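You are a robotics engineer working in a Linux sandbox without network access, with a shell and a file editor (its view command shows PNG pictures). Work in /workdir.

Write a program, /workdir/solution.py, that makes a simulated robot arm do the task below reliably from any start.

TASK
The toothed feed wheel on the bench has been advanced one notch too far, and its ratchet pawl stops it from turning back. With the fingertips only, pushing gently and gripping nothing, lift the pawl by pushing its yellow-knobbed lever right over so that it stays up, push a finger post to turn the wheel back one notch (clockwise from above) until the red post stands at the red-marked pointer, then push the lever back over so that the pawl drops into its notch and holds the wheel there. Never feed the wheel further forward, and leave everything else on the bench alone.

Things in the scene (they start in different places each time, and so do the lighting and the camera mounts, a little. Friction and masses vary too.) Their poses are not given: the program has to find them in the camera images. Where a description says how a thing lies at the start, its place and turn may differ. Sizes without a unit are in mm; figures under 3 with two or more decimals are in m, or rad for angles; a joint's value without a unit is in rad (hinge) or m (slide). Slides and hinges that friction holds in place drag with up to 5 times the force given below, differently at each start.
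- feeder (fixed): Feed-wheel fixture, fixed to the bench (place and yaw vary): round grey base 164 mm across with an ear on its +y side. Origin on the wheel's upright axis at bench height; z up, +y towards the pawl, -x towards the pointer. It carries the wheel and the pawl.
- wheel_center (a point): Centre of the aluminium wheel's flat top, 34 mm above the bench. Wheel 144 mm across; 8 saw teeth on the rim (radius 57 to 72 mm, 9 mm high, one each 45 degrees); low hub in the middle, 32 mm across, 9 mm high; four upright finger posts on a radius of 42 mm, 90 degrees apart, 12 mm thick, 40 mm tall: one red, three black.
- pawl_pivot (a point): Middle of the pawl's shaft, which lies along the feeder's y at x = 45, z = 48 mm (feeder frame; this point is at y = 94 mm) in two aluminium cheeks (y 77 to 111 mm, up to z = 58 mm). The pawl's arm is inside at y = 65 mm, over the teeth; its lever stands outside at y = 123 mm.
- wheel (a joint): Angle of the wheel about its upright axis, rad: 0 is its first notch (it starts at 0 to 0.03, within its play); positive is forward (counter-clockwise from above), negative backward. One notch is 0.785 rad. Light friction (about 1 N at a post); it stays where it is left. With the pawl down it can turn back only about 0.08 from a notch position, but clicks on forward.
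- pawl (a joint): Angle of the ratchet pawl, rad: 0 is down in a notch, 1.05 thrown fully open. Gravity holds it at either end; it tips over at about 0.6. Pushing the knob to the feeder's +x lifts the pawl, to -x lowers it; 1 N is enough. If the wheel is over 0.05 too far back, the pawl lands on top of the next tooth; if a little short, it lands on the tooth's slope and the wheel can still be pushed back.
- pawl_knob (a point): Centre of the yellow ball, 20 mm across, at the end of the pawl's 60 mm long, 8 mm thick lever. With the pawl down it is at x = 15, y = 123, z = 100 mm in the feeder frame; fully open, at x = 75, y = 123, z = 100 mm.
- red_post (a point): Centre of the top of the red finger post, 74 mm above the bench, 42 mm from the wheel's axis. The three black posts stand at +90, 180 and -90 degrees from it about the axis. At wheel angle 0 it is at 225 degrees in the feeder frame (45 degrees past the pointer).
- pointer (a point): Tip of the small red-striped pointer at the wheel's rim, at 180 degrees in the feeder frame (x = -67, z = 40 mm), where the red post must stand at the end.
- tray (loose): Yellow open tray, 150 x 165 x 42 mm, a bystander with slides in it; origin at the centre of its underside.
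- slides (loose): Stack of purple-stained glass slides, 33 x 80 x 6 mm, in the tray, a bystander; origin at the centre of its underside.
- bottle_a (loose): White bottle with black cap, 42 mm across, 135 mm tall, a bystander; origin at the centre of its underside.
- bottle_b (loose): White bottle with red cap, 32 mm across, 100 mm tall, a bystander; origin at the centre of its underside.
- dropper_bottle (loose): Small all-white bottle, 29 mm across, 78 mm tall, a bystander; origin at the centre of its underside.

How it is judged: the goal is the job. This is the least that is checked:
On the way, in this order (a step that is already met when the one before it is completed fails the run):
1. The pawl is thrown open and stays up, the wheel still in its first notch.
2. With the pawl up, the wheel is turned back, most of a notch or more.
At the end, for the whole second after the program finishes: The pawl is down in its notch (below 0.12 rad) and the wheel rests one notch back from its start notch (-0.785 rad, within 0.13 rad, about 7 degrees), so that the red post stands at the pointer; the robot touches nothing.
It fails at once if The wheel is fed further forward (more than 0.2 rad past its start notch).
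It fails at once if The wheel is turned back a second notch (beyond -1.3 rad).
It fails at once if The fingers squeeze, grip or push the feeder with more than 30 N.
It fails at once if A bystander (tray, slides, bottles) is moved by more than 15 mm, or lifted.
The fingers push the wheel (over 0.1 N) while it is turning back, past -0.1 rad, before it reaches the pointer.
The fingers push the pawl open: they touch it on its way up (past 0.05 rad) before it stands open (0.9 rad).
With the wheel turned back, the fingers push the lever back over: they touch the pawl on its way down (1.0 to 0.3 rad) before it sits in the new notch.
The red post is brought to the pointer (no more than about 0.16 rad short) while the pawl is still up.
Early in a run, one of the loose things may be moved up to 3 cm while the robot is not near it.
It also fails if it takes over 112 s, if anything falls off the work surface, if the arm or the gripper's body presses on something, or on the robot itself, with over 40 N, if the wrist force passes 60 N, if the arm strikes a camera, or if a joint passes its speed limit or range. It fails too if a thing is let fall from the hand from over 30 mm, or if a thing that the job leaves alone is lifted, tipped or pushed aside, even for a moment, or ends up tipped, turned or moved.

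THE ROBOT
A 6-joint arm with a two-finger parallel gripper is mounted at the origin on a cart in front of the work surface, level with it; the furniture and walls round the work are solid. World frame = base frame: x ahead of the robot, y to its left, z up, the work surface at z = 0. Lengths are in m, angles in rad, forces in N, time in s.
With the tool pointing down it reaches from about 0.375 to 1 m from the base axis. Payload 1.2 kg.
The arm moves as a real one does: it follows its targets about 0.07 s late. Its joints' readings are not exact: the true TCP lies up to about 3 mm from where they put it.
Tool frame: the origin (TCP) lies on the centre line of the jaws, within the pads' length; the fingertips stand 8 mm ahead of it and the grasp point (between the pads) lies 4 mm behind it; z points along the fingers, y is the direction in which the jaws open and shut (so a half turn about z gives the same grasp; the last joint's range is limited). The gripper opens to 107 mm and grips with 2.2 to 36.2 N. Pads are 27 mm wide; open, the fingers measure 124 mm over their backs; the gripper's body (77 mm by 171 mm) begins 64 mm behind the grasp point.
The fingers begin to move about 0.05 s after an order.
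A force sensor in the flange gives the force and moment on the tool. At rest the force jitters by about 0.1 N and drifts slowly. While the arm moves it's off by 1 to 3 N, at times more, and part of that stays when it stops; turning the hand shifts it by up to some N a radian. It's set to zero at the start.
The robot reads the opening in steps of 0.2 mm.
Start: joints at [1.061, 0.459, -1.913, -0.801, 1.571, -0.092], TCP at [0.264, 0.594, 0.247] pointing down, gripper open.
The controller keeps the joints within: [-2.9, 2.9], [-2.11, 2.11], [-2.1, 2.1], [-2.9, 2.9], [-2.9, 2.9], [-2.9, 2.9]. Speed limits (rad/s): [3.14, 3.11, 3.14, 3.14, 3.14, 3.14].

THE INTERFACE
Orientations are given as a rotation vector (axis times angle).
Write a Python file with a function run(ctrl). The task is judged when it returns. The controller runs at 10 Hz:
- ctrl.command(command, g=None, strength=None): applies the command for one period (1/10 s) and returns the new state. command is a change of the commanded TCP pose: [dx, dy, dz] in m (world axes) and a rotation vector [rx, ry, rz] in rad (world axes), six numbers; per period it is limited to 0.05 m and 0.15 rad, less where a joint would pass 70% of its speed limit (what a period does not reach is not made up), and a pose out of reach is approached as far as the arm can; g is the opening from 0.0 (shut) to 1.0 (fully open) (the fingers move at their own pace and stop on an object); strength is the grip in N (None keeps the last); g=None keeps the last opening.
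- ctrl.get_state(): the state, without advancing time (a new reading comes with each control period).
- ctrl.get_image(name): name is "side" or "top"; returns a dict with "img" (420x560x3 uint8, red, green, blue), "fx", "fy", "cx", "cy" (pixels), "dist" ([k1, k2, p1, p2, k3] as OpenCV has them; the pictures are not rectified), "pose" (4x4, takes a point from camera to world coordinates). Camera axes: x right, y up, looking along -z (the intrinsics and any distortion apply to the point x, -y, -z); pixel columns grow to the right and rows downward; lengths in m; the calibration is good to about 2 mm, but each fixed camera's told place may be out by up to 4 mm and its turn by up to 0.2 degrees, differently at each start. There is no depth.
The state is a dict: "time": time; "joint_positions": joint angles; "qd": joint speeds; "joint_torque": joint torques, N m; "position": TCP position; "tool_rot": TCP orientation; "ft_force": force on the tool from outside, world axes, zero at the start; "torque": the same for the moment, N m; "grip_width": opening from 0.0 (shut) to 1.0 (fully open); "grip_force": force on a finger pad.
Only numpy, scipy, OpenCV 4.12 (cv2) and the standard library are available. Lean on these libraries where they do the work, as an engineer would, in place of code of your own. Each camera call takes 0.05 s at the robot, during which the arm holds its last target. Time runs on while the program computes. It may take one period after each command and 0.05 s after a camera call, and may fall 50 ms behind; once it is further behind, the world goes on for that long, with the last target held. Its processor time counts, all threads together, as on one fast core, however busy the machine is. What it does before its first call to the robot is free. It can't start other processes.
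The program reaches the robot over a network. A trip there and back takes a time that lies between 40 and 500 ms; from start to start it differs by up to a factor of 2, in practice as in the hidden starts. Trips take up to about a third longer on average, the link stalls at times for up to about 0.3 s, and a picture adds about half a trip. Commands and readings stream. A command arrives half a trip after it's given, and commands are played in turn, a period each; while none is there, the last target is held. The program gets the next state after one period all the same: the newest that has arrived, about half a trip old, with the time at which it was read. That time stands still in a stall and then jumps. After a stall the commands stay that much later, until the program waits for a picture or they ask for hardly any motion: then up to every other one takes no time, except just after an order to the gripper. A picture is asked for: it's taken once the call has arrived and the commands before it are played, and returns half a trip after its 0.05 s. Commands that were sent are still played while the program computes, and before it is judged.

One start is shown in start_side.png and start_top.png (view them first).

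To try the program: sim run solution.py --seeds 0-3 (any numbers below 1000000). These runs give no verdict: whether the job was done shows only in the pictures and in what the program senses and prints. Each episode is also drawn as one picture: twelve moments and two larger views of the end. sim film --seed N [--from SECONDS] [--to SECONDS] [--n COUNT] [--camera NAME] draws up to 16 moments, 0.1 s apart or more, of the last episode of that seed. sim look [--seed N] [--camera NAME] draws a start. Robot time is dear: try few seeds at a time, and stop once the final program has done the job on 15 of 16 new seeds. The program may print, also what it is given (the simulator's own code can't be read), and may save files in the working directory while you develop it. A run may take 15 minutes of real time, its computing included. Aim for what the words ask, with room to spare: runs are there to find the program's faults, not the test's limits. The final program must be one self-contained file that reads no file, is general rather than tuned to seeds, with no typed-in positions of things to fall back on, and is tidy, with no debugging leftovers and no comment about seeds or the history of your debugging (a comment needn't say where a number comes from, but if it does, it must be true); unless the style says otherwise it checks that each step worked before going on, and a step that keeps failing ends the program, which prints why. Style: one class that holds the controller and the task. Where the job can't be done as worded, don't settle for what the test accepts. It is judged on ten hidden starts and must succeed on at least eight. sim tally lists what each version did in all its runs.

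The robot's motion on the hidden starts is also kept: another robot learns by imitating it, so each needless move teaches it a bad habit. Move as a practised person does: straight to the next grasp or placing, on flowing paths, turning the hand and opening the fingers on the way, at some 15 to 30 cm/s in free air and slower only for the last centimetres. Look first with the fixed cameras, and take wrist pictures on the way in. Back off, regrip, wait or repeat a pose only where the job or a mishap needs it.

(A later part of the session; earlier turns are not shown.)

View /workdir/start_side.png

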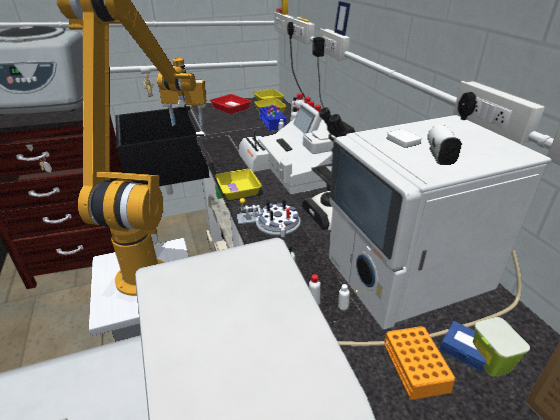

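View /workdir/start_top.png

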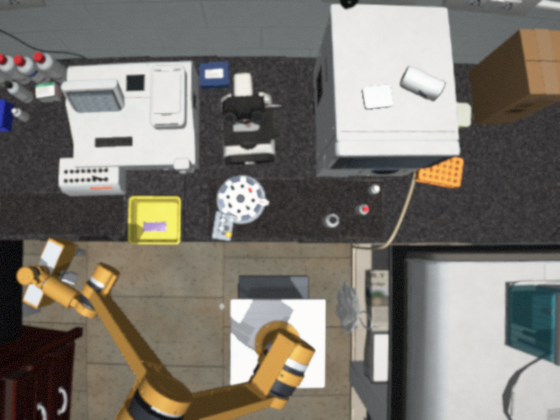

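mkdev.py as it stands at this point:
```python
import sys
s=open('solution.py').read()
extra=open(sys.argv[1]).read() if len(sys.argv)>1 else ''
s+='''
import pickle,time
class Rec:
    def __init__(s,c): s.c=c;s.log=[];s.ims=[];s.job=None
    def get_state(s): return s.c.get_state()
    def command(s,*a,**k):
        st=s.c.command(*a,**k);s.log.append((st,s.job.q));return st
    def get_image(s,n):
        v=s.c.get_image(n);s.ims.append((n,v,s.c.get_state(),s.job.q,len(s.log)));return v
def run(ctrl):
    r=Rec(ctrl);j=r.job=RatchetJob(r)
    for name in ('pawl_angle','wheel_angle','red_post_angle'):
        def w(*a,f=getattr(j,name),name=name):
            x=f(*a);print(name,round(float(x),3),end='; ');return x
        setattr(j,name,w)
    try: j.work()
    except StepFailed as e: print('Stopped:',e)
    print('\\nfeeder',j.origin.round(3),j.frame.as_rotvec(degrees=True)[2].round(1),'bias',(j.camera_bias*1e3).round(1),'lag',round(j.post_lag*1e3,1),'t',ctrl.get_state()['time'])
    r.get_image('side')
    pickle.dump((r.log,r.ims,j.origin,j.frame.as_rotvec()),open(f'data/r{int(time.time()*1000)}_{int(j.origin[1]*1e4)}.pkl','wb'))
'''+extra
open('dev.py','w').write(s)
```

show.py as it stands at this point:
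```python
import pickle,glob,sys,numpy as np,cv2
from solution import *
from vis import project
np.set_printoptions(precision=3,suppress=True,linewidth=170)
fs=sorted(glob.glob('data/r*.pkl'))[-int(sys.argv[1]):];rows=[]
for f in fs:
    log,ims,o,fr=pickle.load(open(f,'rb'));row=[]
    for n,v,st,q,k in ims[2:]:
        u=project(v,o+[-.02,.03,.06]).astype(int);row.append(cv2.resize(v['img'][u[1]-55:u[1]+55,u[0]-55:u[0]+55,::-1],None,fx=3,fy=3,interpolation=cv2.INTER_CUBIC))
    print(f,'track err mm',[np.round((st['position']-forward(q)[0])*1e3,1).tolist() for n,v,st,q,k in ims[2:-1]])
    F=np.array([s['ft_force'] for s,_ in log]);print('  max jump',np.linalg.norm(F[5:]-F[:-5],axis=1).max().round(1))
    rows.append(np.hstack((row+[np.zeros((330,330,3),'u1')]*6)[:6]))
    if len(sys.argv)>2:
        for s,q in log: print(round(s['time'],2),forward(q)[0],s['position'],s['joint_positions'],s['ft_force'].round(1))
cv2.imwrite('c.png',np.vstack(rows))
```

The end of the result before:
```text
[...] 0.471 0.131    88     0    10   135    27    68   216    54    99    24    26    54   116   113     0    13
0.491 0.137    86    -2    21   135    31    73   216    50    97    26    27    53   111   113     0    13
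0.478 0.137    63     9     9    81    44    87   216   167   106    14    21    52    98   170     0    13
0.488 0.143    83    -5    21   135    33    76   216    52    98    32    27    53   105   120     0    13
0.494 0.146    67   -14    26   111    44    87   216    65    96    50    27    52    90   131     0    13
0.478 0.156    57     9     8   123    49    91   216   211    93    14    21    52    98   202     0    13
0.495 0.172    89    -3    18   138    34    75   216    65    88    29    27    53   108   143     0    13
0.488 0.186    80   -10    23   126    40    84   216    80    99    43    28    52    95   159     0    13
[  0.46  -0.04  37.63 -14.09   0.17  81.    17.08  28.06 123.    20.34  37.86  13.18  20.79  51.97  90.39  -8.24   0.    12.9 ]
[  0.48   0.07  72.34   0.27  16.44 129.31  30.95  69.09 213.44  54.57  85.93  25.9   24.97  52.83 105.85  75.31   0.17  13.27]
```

```bash
cd /workdir; python3 mkdev.py; sim run dev.py --seeds 1; python3 show.py 1 v | cut -c1-150
```

View /workdir/c.png

```text
seed 1: stopped at 17.44 s: the program stopped with an error, or used up its computing time (17.44 s)
  peaks (forces smoothed over 0.04 s; joint_speed as a share of its limit): {'wrist_N': 6.29, 'joint_speed': 0.54}
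  printed:
    Traceback (most recent call last):
      File "/workdir/dev.py", line 472, in run
        print('\nfeeder',j.origin.round(3),j.frame.as_rotvec(degrees=True)[2].round(1),'bias',(j.camera_bias*1e3).round(1),'lag',round(j.post_lag*1e3,1),'t',ctrl.get_state()['time'])
                                                                                               ^^^^^^^^^^^^^
    AttributeError: 'RatchetJob' object has no attribute 'camera_bias'
    pawl_angle 1.09; wheel_angle -0.471; wheel_angle -0.785; pawl_angle -0.01; pawl_angle -0.01; red_post_angle -0.785; wheel_angle -0.785; Done: the pawl is at -0.01 rad and the wheel has turned -0.785 rad
seed 1 drawn, picture: /workdir/pics/film_5_1.png
1 run
data/r1799218091420_698.pkl track err mm [[-4.8, 2.6, 0.1], [-4.6, 2.7, 0.3], [-4.8, 2.7, 0.3]]
  max jump 23.5
1.15 [0.264 0.592 0.245] [0.264 0.594 0.246] [ 1.061  0.459 -1.913 -0.8    1.571 -0.092] [-0.   0.2  0. ]
1.23 [0.265 0.586 0.243] [0.264 0.594 0.246] [ 1.061  0.459 -1.913 -0.8    1.571 -0.092] [-0.3 -0.1 -0.1]
1.38 [0.267 0.577 0.24 ] [0.264 0.594 0.246] [ 1.061  0.459 -1.913 -0.8    1.571 -0.092] [-0.1  0.1 -0. ]
1.42 [0.269 0.564 0.237] [0.264 0.594 0.246] [ 1.061  0.459 -1.913 -0.8    1.571 -0.092] [-0.   0.1 -0.1]
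1.48 [0.272 0.548 0.234] [0.264 0.594 0.246] [ 1.061  0.459 -1.913 -0.8    1.571 -0.092] [ 0.1 -0.2 -0. ]
1.68 [0.275 0.533 0.231] [0.265 0.59  0.244] [ 1.064  0.459 -1.906 -0.769  1.547 -0.088] [-0.1  0.4 -0.1]
1.77 [0.278 0.517 0.228] [0.265 0.586 0.244] [ 1.068  0.459 -1.897 -0.738  1.524 -0.083] [-0.7  1.3  0.4]
1.88 [0.281 0.502 0.226] [0.268 0.577 0.241] [ 1.077  0.461 -1.879 -0.667  1.467 -0.071] [-0.1  1.9  2.4]
1.94 [0.284 0.487 0.223] [0.269 0.57  0.239] [ 1.084  0.463 -1.866 -0.615  1.424 -0.062] [1.7 2.8 0.8]
2.02 [0.287 0.471 0.22 ] [0.271 0.56  0.237] [ 1.094  0.468 -1.848 -0.54   1.361 -0.049] [-0.5  2.2  0.4]
2.19 [0.29  0.456 0.217] [0.275 0.533 0.232] [ 1.121  0.486 -1.812 -0.364  1.2   -0.016] [1.1 4.6 1. ]
2.28 [0.294 0.44  0.215] [0.278 0.519 0.23 ] [ 1.134  0.499 -1.801 -0.282  1.114  0.002] [0.  4.3 3. ]
2.36 [0.297 0.425 0.212] [0.28  0.507 0.228] [ 1.145  0.51  -1.798 -0.22   1.044  0.016] [-0.8  4.2  2.6]
2.48 [0.301 0.409 0.209] [0.284 0.489 0.224] [ 1.161  0.528 -1.801 -0.127  0.926  0.04 ] [-0.6  5.5  1.9]
2.58 [0.305 0.394 0.206] [0.287 0.473 0.222] [ 1.172  0.542 -1.814 -0.06   0.832  0.06 ] [-1.   6.9  1.9]
2.67 [0.311 0.383 0.205] [0.29  0.459 0.219] [ 1.181  0.553 -1.834 -0.005  0.744  0.077] [-1.   6.4  2.7]
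2.78 [0.319 0.375 0.204] [0.294 0.442 0.216] [ 1.19   0.565 -1.865  0.055  0.639  0.099] [-2.2  8.1  3.3]
2.85 [0.33  0.37  0.204] [0.296 0.432 0.214] [ 1.193  0.572 -1.889  0.089  0.574  0.112] [-1.7  6.8  1.8]
2.95 [0.342 0.365 0.203] [0.3   0.416 0.211] [ 1.196  0.579 -1.929  0.139  0.474  0.132] [-4.4  7.   1.7]
3.06 [0.355 0.357 0.203] [0.304 0.4   0.208] [ 1.196  0.585 -1.976  0.195  0.363  0.154] [-3.8  7.3  0.4]
3.12 [0.368 0.344 0.201] [0.307 0.391 0.207] [ 1.193  0.588 -2.002  0.234  0.293  0.168] [-3.4  7.7  1. ]
3.23 [0.378 0.325 0.199] [0.314 0.381 0.206] [ 1.183  0.591 -2.034  0.302  0.185  0.186] [-2.9  8.8 -0.9]
3.38 [0.384 0.303 0.195] [0.324 0.372 0.205] [ 1.163  0.609 -2.015  0.527  0.06   0.311] [-5.7  7.9 -0. ]
3.48 [0.388 0.279 0.191] [0.336 0.371 0.202] [ 1.139  0.612 -2.026  0.589 -0.047  0.306] [-3.6 10.6 -1.4]
3.55 [0.388 0.254 0.186] [0.344 0.363 0.202] [ 1.112  0.603 -2.032  0.686 -0.135  0.326] [-4.8  9.2 -1.4]
3.64 [0.386 0.229 0.18 ] [0.356 0.354 0.202] [ 1.072  0.595 -2.028  0.823 -0.248  0.362] [-3.6  8.8 -2.6]
3.74 [0.382 0.205 0.173] [0.368 0.339 0.199] [ 1.019  0.58  -2.028  0.966 -0.369  0.395] [-3.5  9.5 -1. ]
3.88 [0.376 0.182 0.166] [0.379 0.311 0.196] [ 0.938  0.555 -2.032  1.146 -0.524  0.434] [-5.1  9.6 -1.8]
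3.98 [0.369 0.161 0.16 ] [0.383 0.285 0.192] [ 0.869  0.537 -2.036  1.273 -0.636  0.462] [-5.1  9.2 -0.6]
4.08 [0.363 0.143 0.154] [0.384 0.262 0.187] [ 0.807  0.525 -2.039  1.375 -0.732  0.484] [-3.8  9.1 -0.8]
4.14 [0.36  0.127 0.15 ] [0.383 0.248 0.184] [ 0.768  0.519 -2.041  1.432 -0.787  0.497] [-3.  10.5  0.4]
4.22 [0.359 0.115 0.146] [0.381 0.229 0.179] [ 0.716  0.514 -2.044  1.501 -0.856  0.513] [-3.4  8.2 -0.3]
4.28 [0.36  0.107 0.14 ] [0.379 0.213 0.175] [ 0.669  0.513 -2.046  1.558 -0.917  0.526] [-3.2  9.8 -0.5]
4.38 [0.361 0.102 0.133] [0.373 0.19  0.168] [ 0.596  0.513 -2.049  1.639 -1.006  0.545] [-2.5  9.9  0.9]
4.58 [0.361 0.1   0.122] [0.36  0.15  0.156] [ 0.45   0.53  -2.043  1.784 -1.175  0.579] [0.1 8.3 1.7]
4.69 [0.361 0.101 0.111] [0.356 0.132 0.151] [ 0.359  0.552 -2.024  1.87  -1.273  0.597] [ 0.5  6.7 -0.3]
4.78 [0.362 0.102 0.103] [0.355 0.12  0.147] [ 0.295  0.574 -2.006  1.928 -1.34   0.609] [ 0.3  6.9 -0. ]
4.87 [0.363 0.105 0.098] [0.355 0.112 0.143] [ 0.248  0.595 -1.991  1.965 -1.387  0.617] [0.9 7.7 0.6]
4.98 [0.365 0.108 0.095] [0.357 0.105 0.134] [ 0.205  0.624 -1.977  1.989 -1.43   0.624] [-0.1  5.4  1.8]
5.08 [0.366 0.113 0.095] [0.357 0.103 0.124] [ 0.189  0.648 -1.975  1.985 -1.448  0.627] [-0.1  7.7  0.6]
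5.18 [0.368 0.117 0.095] [0.357 0.103 0.113] [ 0.187  0.67  -1.977  1.964 -1.451  0.628] [0.6 7.2 0.9]
5.28 [0.37  0.122 0.095] [0.357 0.105 0.105] [ 0.191  0.687 -1.978  1.947 -1.451  0.631] [ 0.7  6.9 -0.8]
5.39 [0.372 0.127 0.095] [0.357 0.107 0.098] [ 0.198  0.701 -1.976  1.937 -1.451  0.638] [ 0.4  6.7 -0.3]
5.47 [0.374 0.131 0.095] [0.359 0.11  0.096] [ 0.205  0.708 -1.97   1.936 -1.45   0.644] [ 0.4  6.7 -0.1]
5.58 [0.376 0.136 0.095] [0.361 0.114 0.096] [ 0.217  0.713 -1.96   1.943 -1.447  0.655] [-0.8  3.   5.3]
5.68 [0.378 0.14  0.095] [0.363 0.119 0.096] [ 0.227  0.715 -1.951  1.95  -1.447  0.666] [-0.2  6.5  1.4]
5.74 [0.38  0.145 0.095] [0.365 0.122 0.096] [ 0.234  0.717 -1.944  1.954 -1.447  0.672] [-0.1  6.4  1.7]
5.88 [0.382 0.15  0.095] [0.367 0.128 0.095] [ 0.249  0.723 -1.93   1.964 -1.446  0.686] [0.2 6.8 0.6]
5.97 [0.384 0.153 0.095] [0.368 0.131 0.095] [ 0.256  0.727 -1.923  1.969 -1.445  0.694] [-1.2  6.4  0.5]
6.08 [0.385 0.156 0.095] [0.37  0.136 0.095] [ 0.266  0.73  -1.913  1.977 -1.445  0.704] [1.1 6.4 1.3]
6.18 [0.385 0.158 0.095] [0.373 0.141 0.095] [ 0.278  0.735 -1.901  1.986 -1.443  0.716] [0.2 6.7 0.2]
6.28 [0.386 0.158 0.095] [0.374 0.146 0.095] [ 0.288  0.739 -1.89   1.994 -1.442  0.727] [-0.   7.2 -0.6]
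6.37 [0.385 0.154 0.095] [0.376 0.149 0.095] [ 0.297  0.743 -1.881  2.001 -1.442  0.736] [ 0.2  6.6 -0.7]
6.47 [0.385 0.145 0.096] [0.378 0.154 0.095] [ 0.306  0.747 -1.871  2.008 -1.441  0.746] [ 1.1  7.1 -0.5]
6.58 [0.385 0.13  0.097] [0.379 0.158 0.095] [ 0.314  0.75  -1.862  2.015 -1.44   0.754] [1.1 7.3 0.2]
6.66 [0.387 0.111 0.099] [0.38  0.159 0.095] [ 0.318  0.752 -1.858  2.018 -1.439  0.758] [0.9 7.3 0.2]
6.76 [0.394 0.09  0.1  ] [0.381 0.16  0.095] [ 0.32   0.753 -1.855  2.02  -1.439  0.761] [0.8 7.1 0.5]
6.86 [0.404 0.071 0.101] [0.381 0.16  0.095] [ 0.32   0.753 -1.854  2.021 -1.439  0.76 ] [1.5 8.3 0.2]
6.96 [0.419 0.053 0.102] [0.38  0.155 0.095] [ 0.308  0.751 -1.861  2.015 -1.44   0.747] [0.6 8.6 0.6]
7.08 [0.431 0.04  0.1  ] [0.38  0.142 0.096] [ 0.275  0.741 -1.88   2.001 -1.443  0.712] [0.3 7.7 0.7]
7.18 [0.439 0.03  0.096] [0.381 0.123 0.097] [ 0.229  0.726 -1.904  1.975 -1.444  0.65 ] [-0.5  8.  -1. ]
7.27 [0.444 0.025 0.089] [0.385 0.106 0.099] [ 0.187  0.709 -1.925  1.942 -1.443  0.578] [ 0.5  6.1 -0.1]
7.37 [0.446 0.023 0.079] [0.392 0.086 0.1  ] [ 0.136  0.687 -1.949  1.889 -1.437  0.468] [-0.8  6.9  1.6]
7.47 [0.446 0.023 0.072] [0.404 0.067 0.101] [ 0.092  0.663 -1.969  1.821 -1.426  0.34 ] [0.2 6.8 1.7]
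7.58 [0.445 0.023 0.067] [0.419 0.05  0.102] [ 0.054  0.642 -1.987  1.742 -1.414  0.201] [-1.5  7.8  0.7]
7.66 [0.445 0.023 0.065] [0.428 0.039 0.101] [ 0.032  0.633 -1.998  1.687 -1.406  0.115] [-2.3  7.1  0.8]
7.76 [0.445 0.023 0.065] [0.436 0.031 0.096] [ 0.014  0.634 -2.009  1.632 -1.401  0.043] [-1.2  7.2  2.2]
8.62 [0.445 0.024 0.065] [0.441 0.026 0.065] [ 0.005  0.688 -2.027  1.534 -1.397 -0.007] [-2.1  8.9  0.3]
8.7 [0.445 0.026 0.065] [0.441 0.026 0.065] [ 0.005  0.688 -2.027  1.534 -1.397 -0.007] [-2.2  9.   0.4]
8.8 [0.445 0.029 0.065] [0.441 0.026 0.065] [ 0.005  0.688 -2.027  1.534 -1.397 -0.007] [-2.3  9.   0. ]
8.93 [0.445 0.033 0.065] [0.441 0.026 0.065] [ 0.005  0.688 -2.027  1.534 -1.397 -0.007] [-2.4  8.9  0.4]
8.97 [0.444 0.038 0.065] [0.441 0.026 0.065] [ 0.005  0.688 -2.027  1.534 -1.397 -0.007] [-2.4  9.   0.2]
9.11 [0.444 0.043 0.065] [0.441 0.027 0.065] [ 0.008  0.688 -2.027  1.534 -1.396 -0.005] [-2.   7.8  0.3]
9.21 [0.443 0.048 0.065] [0.44  0.029 0.066] [ 0.013  0.688 -2.027  1.535 -1.393 -0.   ] [-1.9  8.3  1. ]
9.31 [0.443 0.051 0.065] [0.44  0.032 0.066] [ 0.022  0.688 -2.026  1.537 -1.389  0.008] [-1.8  9.3 -0.3]
9.4 [0.443 0.054 0.065] [0.439 0.035 0.066] [ 0.033  0.689 -2.024  1.541 -1.381  0.018] [-4.4  4.6 -1.4]
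9.5 [0.443 0.055 0.065] [0.437 0.04  0.066] [ 0.046  0.691 -2.023  1.547 -1.375  0.031] [-7.   3.7  3.7]
9.62 [0.443 0.055 0.065] [0.437 0.046 0.065] [ 0.063  0.693 -2.021  1.549 -1.37   0.046] [-5.3  6.2  1.4]
10.43 [0.443 0.055 0.065] [0.438 0.058 0.065] [ 0.096  0.697 -2.013  1.555 -1.357  0.075] [-2.9  6.8  0.2]
10.53 [0.443 0.056 0.065] [0.438 0.058 0.065] [ 0.096  0.697 -2.013  1.555 -1.357  0.075] [-3.3  6.7 -0. ]
10.62 [0.444 0.057 0.065] [0.438 0.058 0.065] [ 0.096  0.697 -2.013  1.555 -1.357  0.075] [-2.5  7.   0. ]
10.71 [0.444 0.059 0.065] [0.438 0.058 0.065] [ 0.096  0.697 -2.013  1.555 -1.357  0.075] [-2.5  6.8 -0.1]
10.86 [0.445 0.06  0.065] [0.438 0.058 0.065] [ 0.096  0.697 -2.013  1.555 -1.357  0.075] [-2.4  7.1  0.1]
10.96 [0.445 0.061 0.065] [0.438 0.058 0.065] [ 0.097  0.697 -2.012  1.556 -1.356  0.077] [-3.   6.3 -0. ]
11.06 [0.446 0.061 0.065] [0.438 0.059 0.065] [ 0.099  0.698 -2.011  1.558 -1.355  0.079] [-3.8  6.6  0.2]
11.82 [0.446 0.06  0.067] [0.441 0.064 0.065] [ 0.113  0.702 -2.     1.566 -1.35   0.091] [-3.1  6.3  0. ]
11.95 [0.446 0.059 0.073] [0.441 0.064 0.065] [ 0.113  0.702 -2.     1.566 -1.35   0.091] [-3.3  6.3  0.2]
12.04 [0.446 0.057 0.085] [0.441 0.064 0.065] [ 0.113  0.702 -2.     1.566 -1.35   0.091] [-2.7  6.3  0.2]
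12.09 [0.446 0.056 0.102] [0.441 0.064 0.065] [ 0.113  0.702 -2.     1.566 -1.35   0.091] [-2.9  6.4  0.2]
12.23 [0.445 0.06  0.12 ] [0.441 0.064 0.065] [ 0.113  0.702 -2.     1.567 -1.35   0.091] [-2.7  7.4  0.1]
12.32 [0.443 0.071 0.134] [0.441 0.064 0.066] [ 0.111  0.7   -1.999  1.569 -1.351  0.089] [-1.4  8.  -0.6]
12.42 [0.439 0.087 0.142] [0.441 0.062 0.072] [ 0.107  0.689 -1.999  1.582 -1.353  0.085] [-2.2  8.3  0.3]
12.52 [0.434 0.109 0.145] [0.441 0.06  0.084] [ 0.102  0.665 -1.995  1.608 -1.355  0.081] [-2.6  9.1  1.2]
12.62 [0.429 0.133 0.145] [0.441 0.059 0.104] [ 0.099  0.629 -1.986  1.651 -1.357  0.082] [-1.5  8.7 -0.3]
12.73 [0.424 0.158 0.145] [0.441 0.064 0.123] [ 0.107  0.594 -1.974  1.702 -1.362  0.111] [-1.8  7.3  1.8]
12.84 [0.418 0.18  0.144] [0.438 0.076 0.138] [ 0.131  0.572 -1.958  1.753 -1.37   0.175] [-0.9  8.5  1.1]
12.94 [0.414 0.197 0.141] [0.435 0.093 0.145] [ 0.164  0.565 -1.942  1.792 -1.381  0.256] [-0.3  8.4  1.6]
13.03 [0.411 0.208 0.134] [0.431 0.111 0.148] [ 0.2    0.569 -1.927  1.823 -1.393  0.342] [-1.3  7.6  1.7]
13.12 [0.41  0.214 0.125] [0.426 0.131 0.148] [ 0.239  0.579 -1.91   1.854 -1.408  0.444] [-0.3  8.4  1.8]
13.23 [0.41  0.214 0.114] [0.42  0.157 0.147] [ 0.291  0.595 -1.884  1.895 -1.428  0.573] [1.1 7.7 1.2]
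13.33 [0.409 0.213 0.105] [0.415 0.18  0.146] [ 0.334  0.61  -1.86   1.928 -1.445  0.675] [0.5 9.3 1. ]
13.44 [0.408 0.211 0.099] [0.412 0.191 0.145] [ 0.356  0.62  -1.847  1.944 -1.455  0.739] [-1.   5.9  0.5]
13.5 [0.407 0.207 0.096] [0.41  0.2   0.143] [ 0.372  0.629 -1.837  1.952 -1.462  0.78 ] [-0.7  7.4  2. ]
13.61 [0.405 0.203 0.095] [0.407 0.212 0.135] [ 0.394  0.65  -1.827  1.956 -1.471  0.834] [0.1 6.7 1.2]
13.71 [0.403 0.198 0.095] [0.406 0.217 0.125] [ 0.403  0.669 -1.825  1.944 -1.475  0.858] [-0.2  7.5  0.9]
13.84 [0.401 0.194 0.095] [0.405 0.217 0.11 ] [ 0.403  0.694 -1.833  1.914 -1.476  0.862] [ 0.   6.8 -0.1]
13.94 [0.399 0.189 0.095] [0.404 0.214 0.102] [ 0.4    0.705 -1.842  1.896 -1.477  0.858] [0.1 6.7 0.4]
14.04 [0.397 0.184 0.095] [0.403 0.211 0.097] [ 0.394  0.71  -1.852  1.881 -1.479  0.852] [0.5 6.4 1.6]
14.14 [0.395 0.18  0.095] [0.401 0.207 0.095] [ 0.386  0.71  -1.862  1.871 -1.481  0.844] [0.2 7.  1.2]
14.24 [0.393 0.175 0.095] [0.399 0.204 0.095] [ 0.377  0.705 -1.873  1.862 -1.486  0.835] [ 2.  13.8 10.2]
14.34 [0.391 0.17  0.095] [0.398 0.201 0.097] [ 0.369  0.698 -1.882  1.856 -1.493  0.825] [ 0.  19.7 19.6]
14.43 [0.391 0.17  0.095] [0.397 0.196 0.097] [ 0.361  0.693 -1.894  1.848 -1.489  0.817] [1.1 9.2 2.9]
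14.51 [0.393 0.175 0.095] [0.394 0.191 0.096] [ 0.352  0.691 -1.905  1.842 -1.49   0.81 ] [0.6 7.9 0.9]
14.61 [0.395 0.18  0.095] [0.392 0.186 0.095] [ 0.342  0.688 -1.916  1.834 -1.493  0.801] [0.9 7.5 1.2]
14.72 [0.397 0.184 0.095] [0.39  0.18  0.095] [ 0.33   0.683 -1.929  1.825 -1.496  0.79 ] [0.5 6.7 1.3]
14.84 [0.399 0.189 0.095] [0.388 0.175 0.095] [ 0.319  0.678 -1.942  1.816 -1.499  0.779] [0.5 7.6 1.3]
14.94 [0.401 0.194 0.095] [0.387 0.173 0.096] [ 0.313  0.675 -1.948  1.813 -1.5    0.775] [-0.8  7.1  1.1]
15.03 [0.403 0.198 0.095] [0.387 0.174 0.096] [ 0.316  0.676 -1.944  1.815 -1.5    0.778] [-0.1  5.8  1. ]
15.13 [0.405 0.203 0.095] [0.39  0.179 0.096] [ 0.327  0.68  -1.932  1.823 -1.497  0.787] [-0.   5.8  1.7]
15.15 [0.407 0.207 0.096] [0.39  0.18  0.096] [ 0.329  0.681 -1.93   1.824 -1.497  0.789] [-0.4  5.5  0.9]
15.25 [0.408 0.211 0.099] [0.392 0.185 0.096] [ 0.34   0.686 -1.919  1.832 -1.494  0.798] [ 0.3  6.7 -0.3]
15.43 [0.409 0.213 0.105] [0.395 0.193 0.095] [ 0.357  0.695 -1.899  1.845 -1.489  0.815] [0.6 5.8 1.8]
15.53 [0.41  0.214 0.114] [0.397 0.198 0.095] [ 0.367  0.699 -1.887  1.853 -1.487  0.824] [-0.3  6.8  0.7]
15.64 [0.41  0.214 0.125] [0.399 0.203 0.095] [ 0.378  0.704 -1.874  1.862 -1.484  0.835] [-0.7  5.9  0.2]
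15.75 [0.411 0.208 0.134] [0.401 0.208 0.096] [ 0.387  0.709 -1.861  1.871 -1.481  0.845] [-0.6  7.4  0.3]
15.82 [0.414 0.197 0.141] [0.402 0.211 0.097] [ 0.393  0.711 -1.853  1.879 -1.479  0.851] [-0.2  7.1 -0.1]
15.94 [0.418 0.18  0.144] [0.404 0.214 0.101] [ 0.4    0.707 -1.842  1.896 -1.477  0.858] [0.6 6.  0.7]
16.04 [0.424 0.158 0.145] [0.404 0.216 0.108] [ 0.403  0.697 -1.834  1.914 -1.476  0.862] [-0.5  6.2 -0. ]
16.12 [0.429 0.133 0.145] [0.405 0.217 0.117] [ 0.404  0.683 -1.829  1.932 -1.476  0.862] [ 0.1  6.1 -0.2]
```

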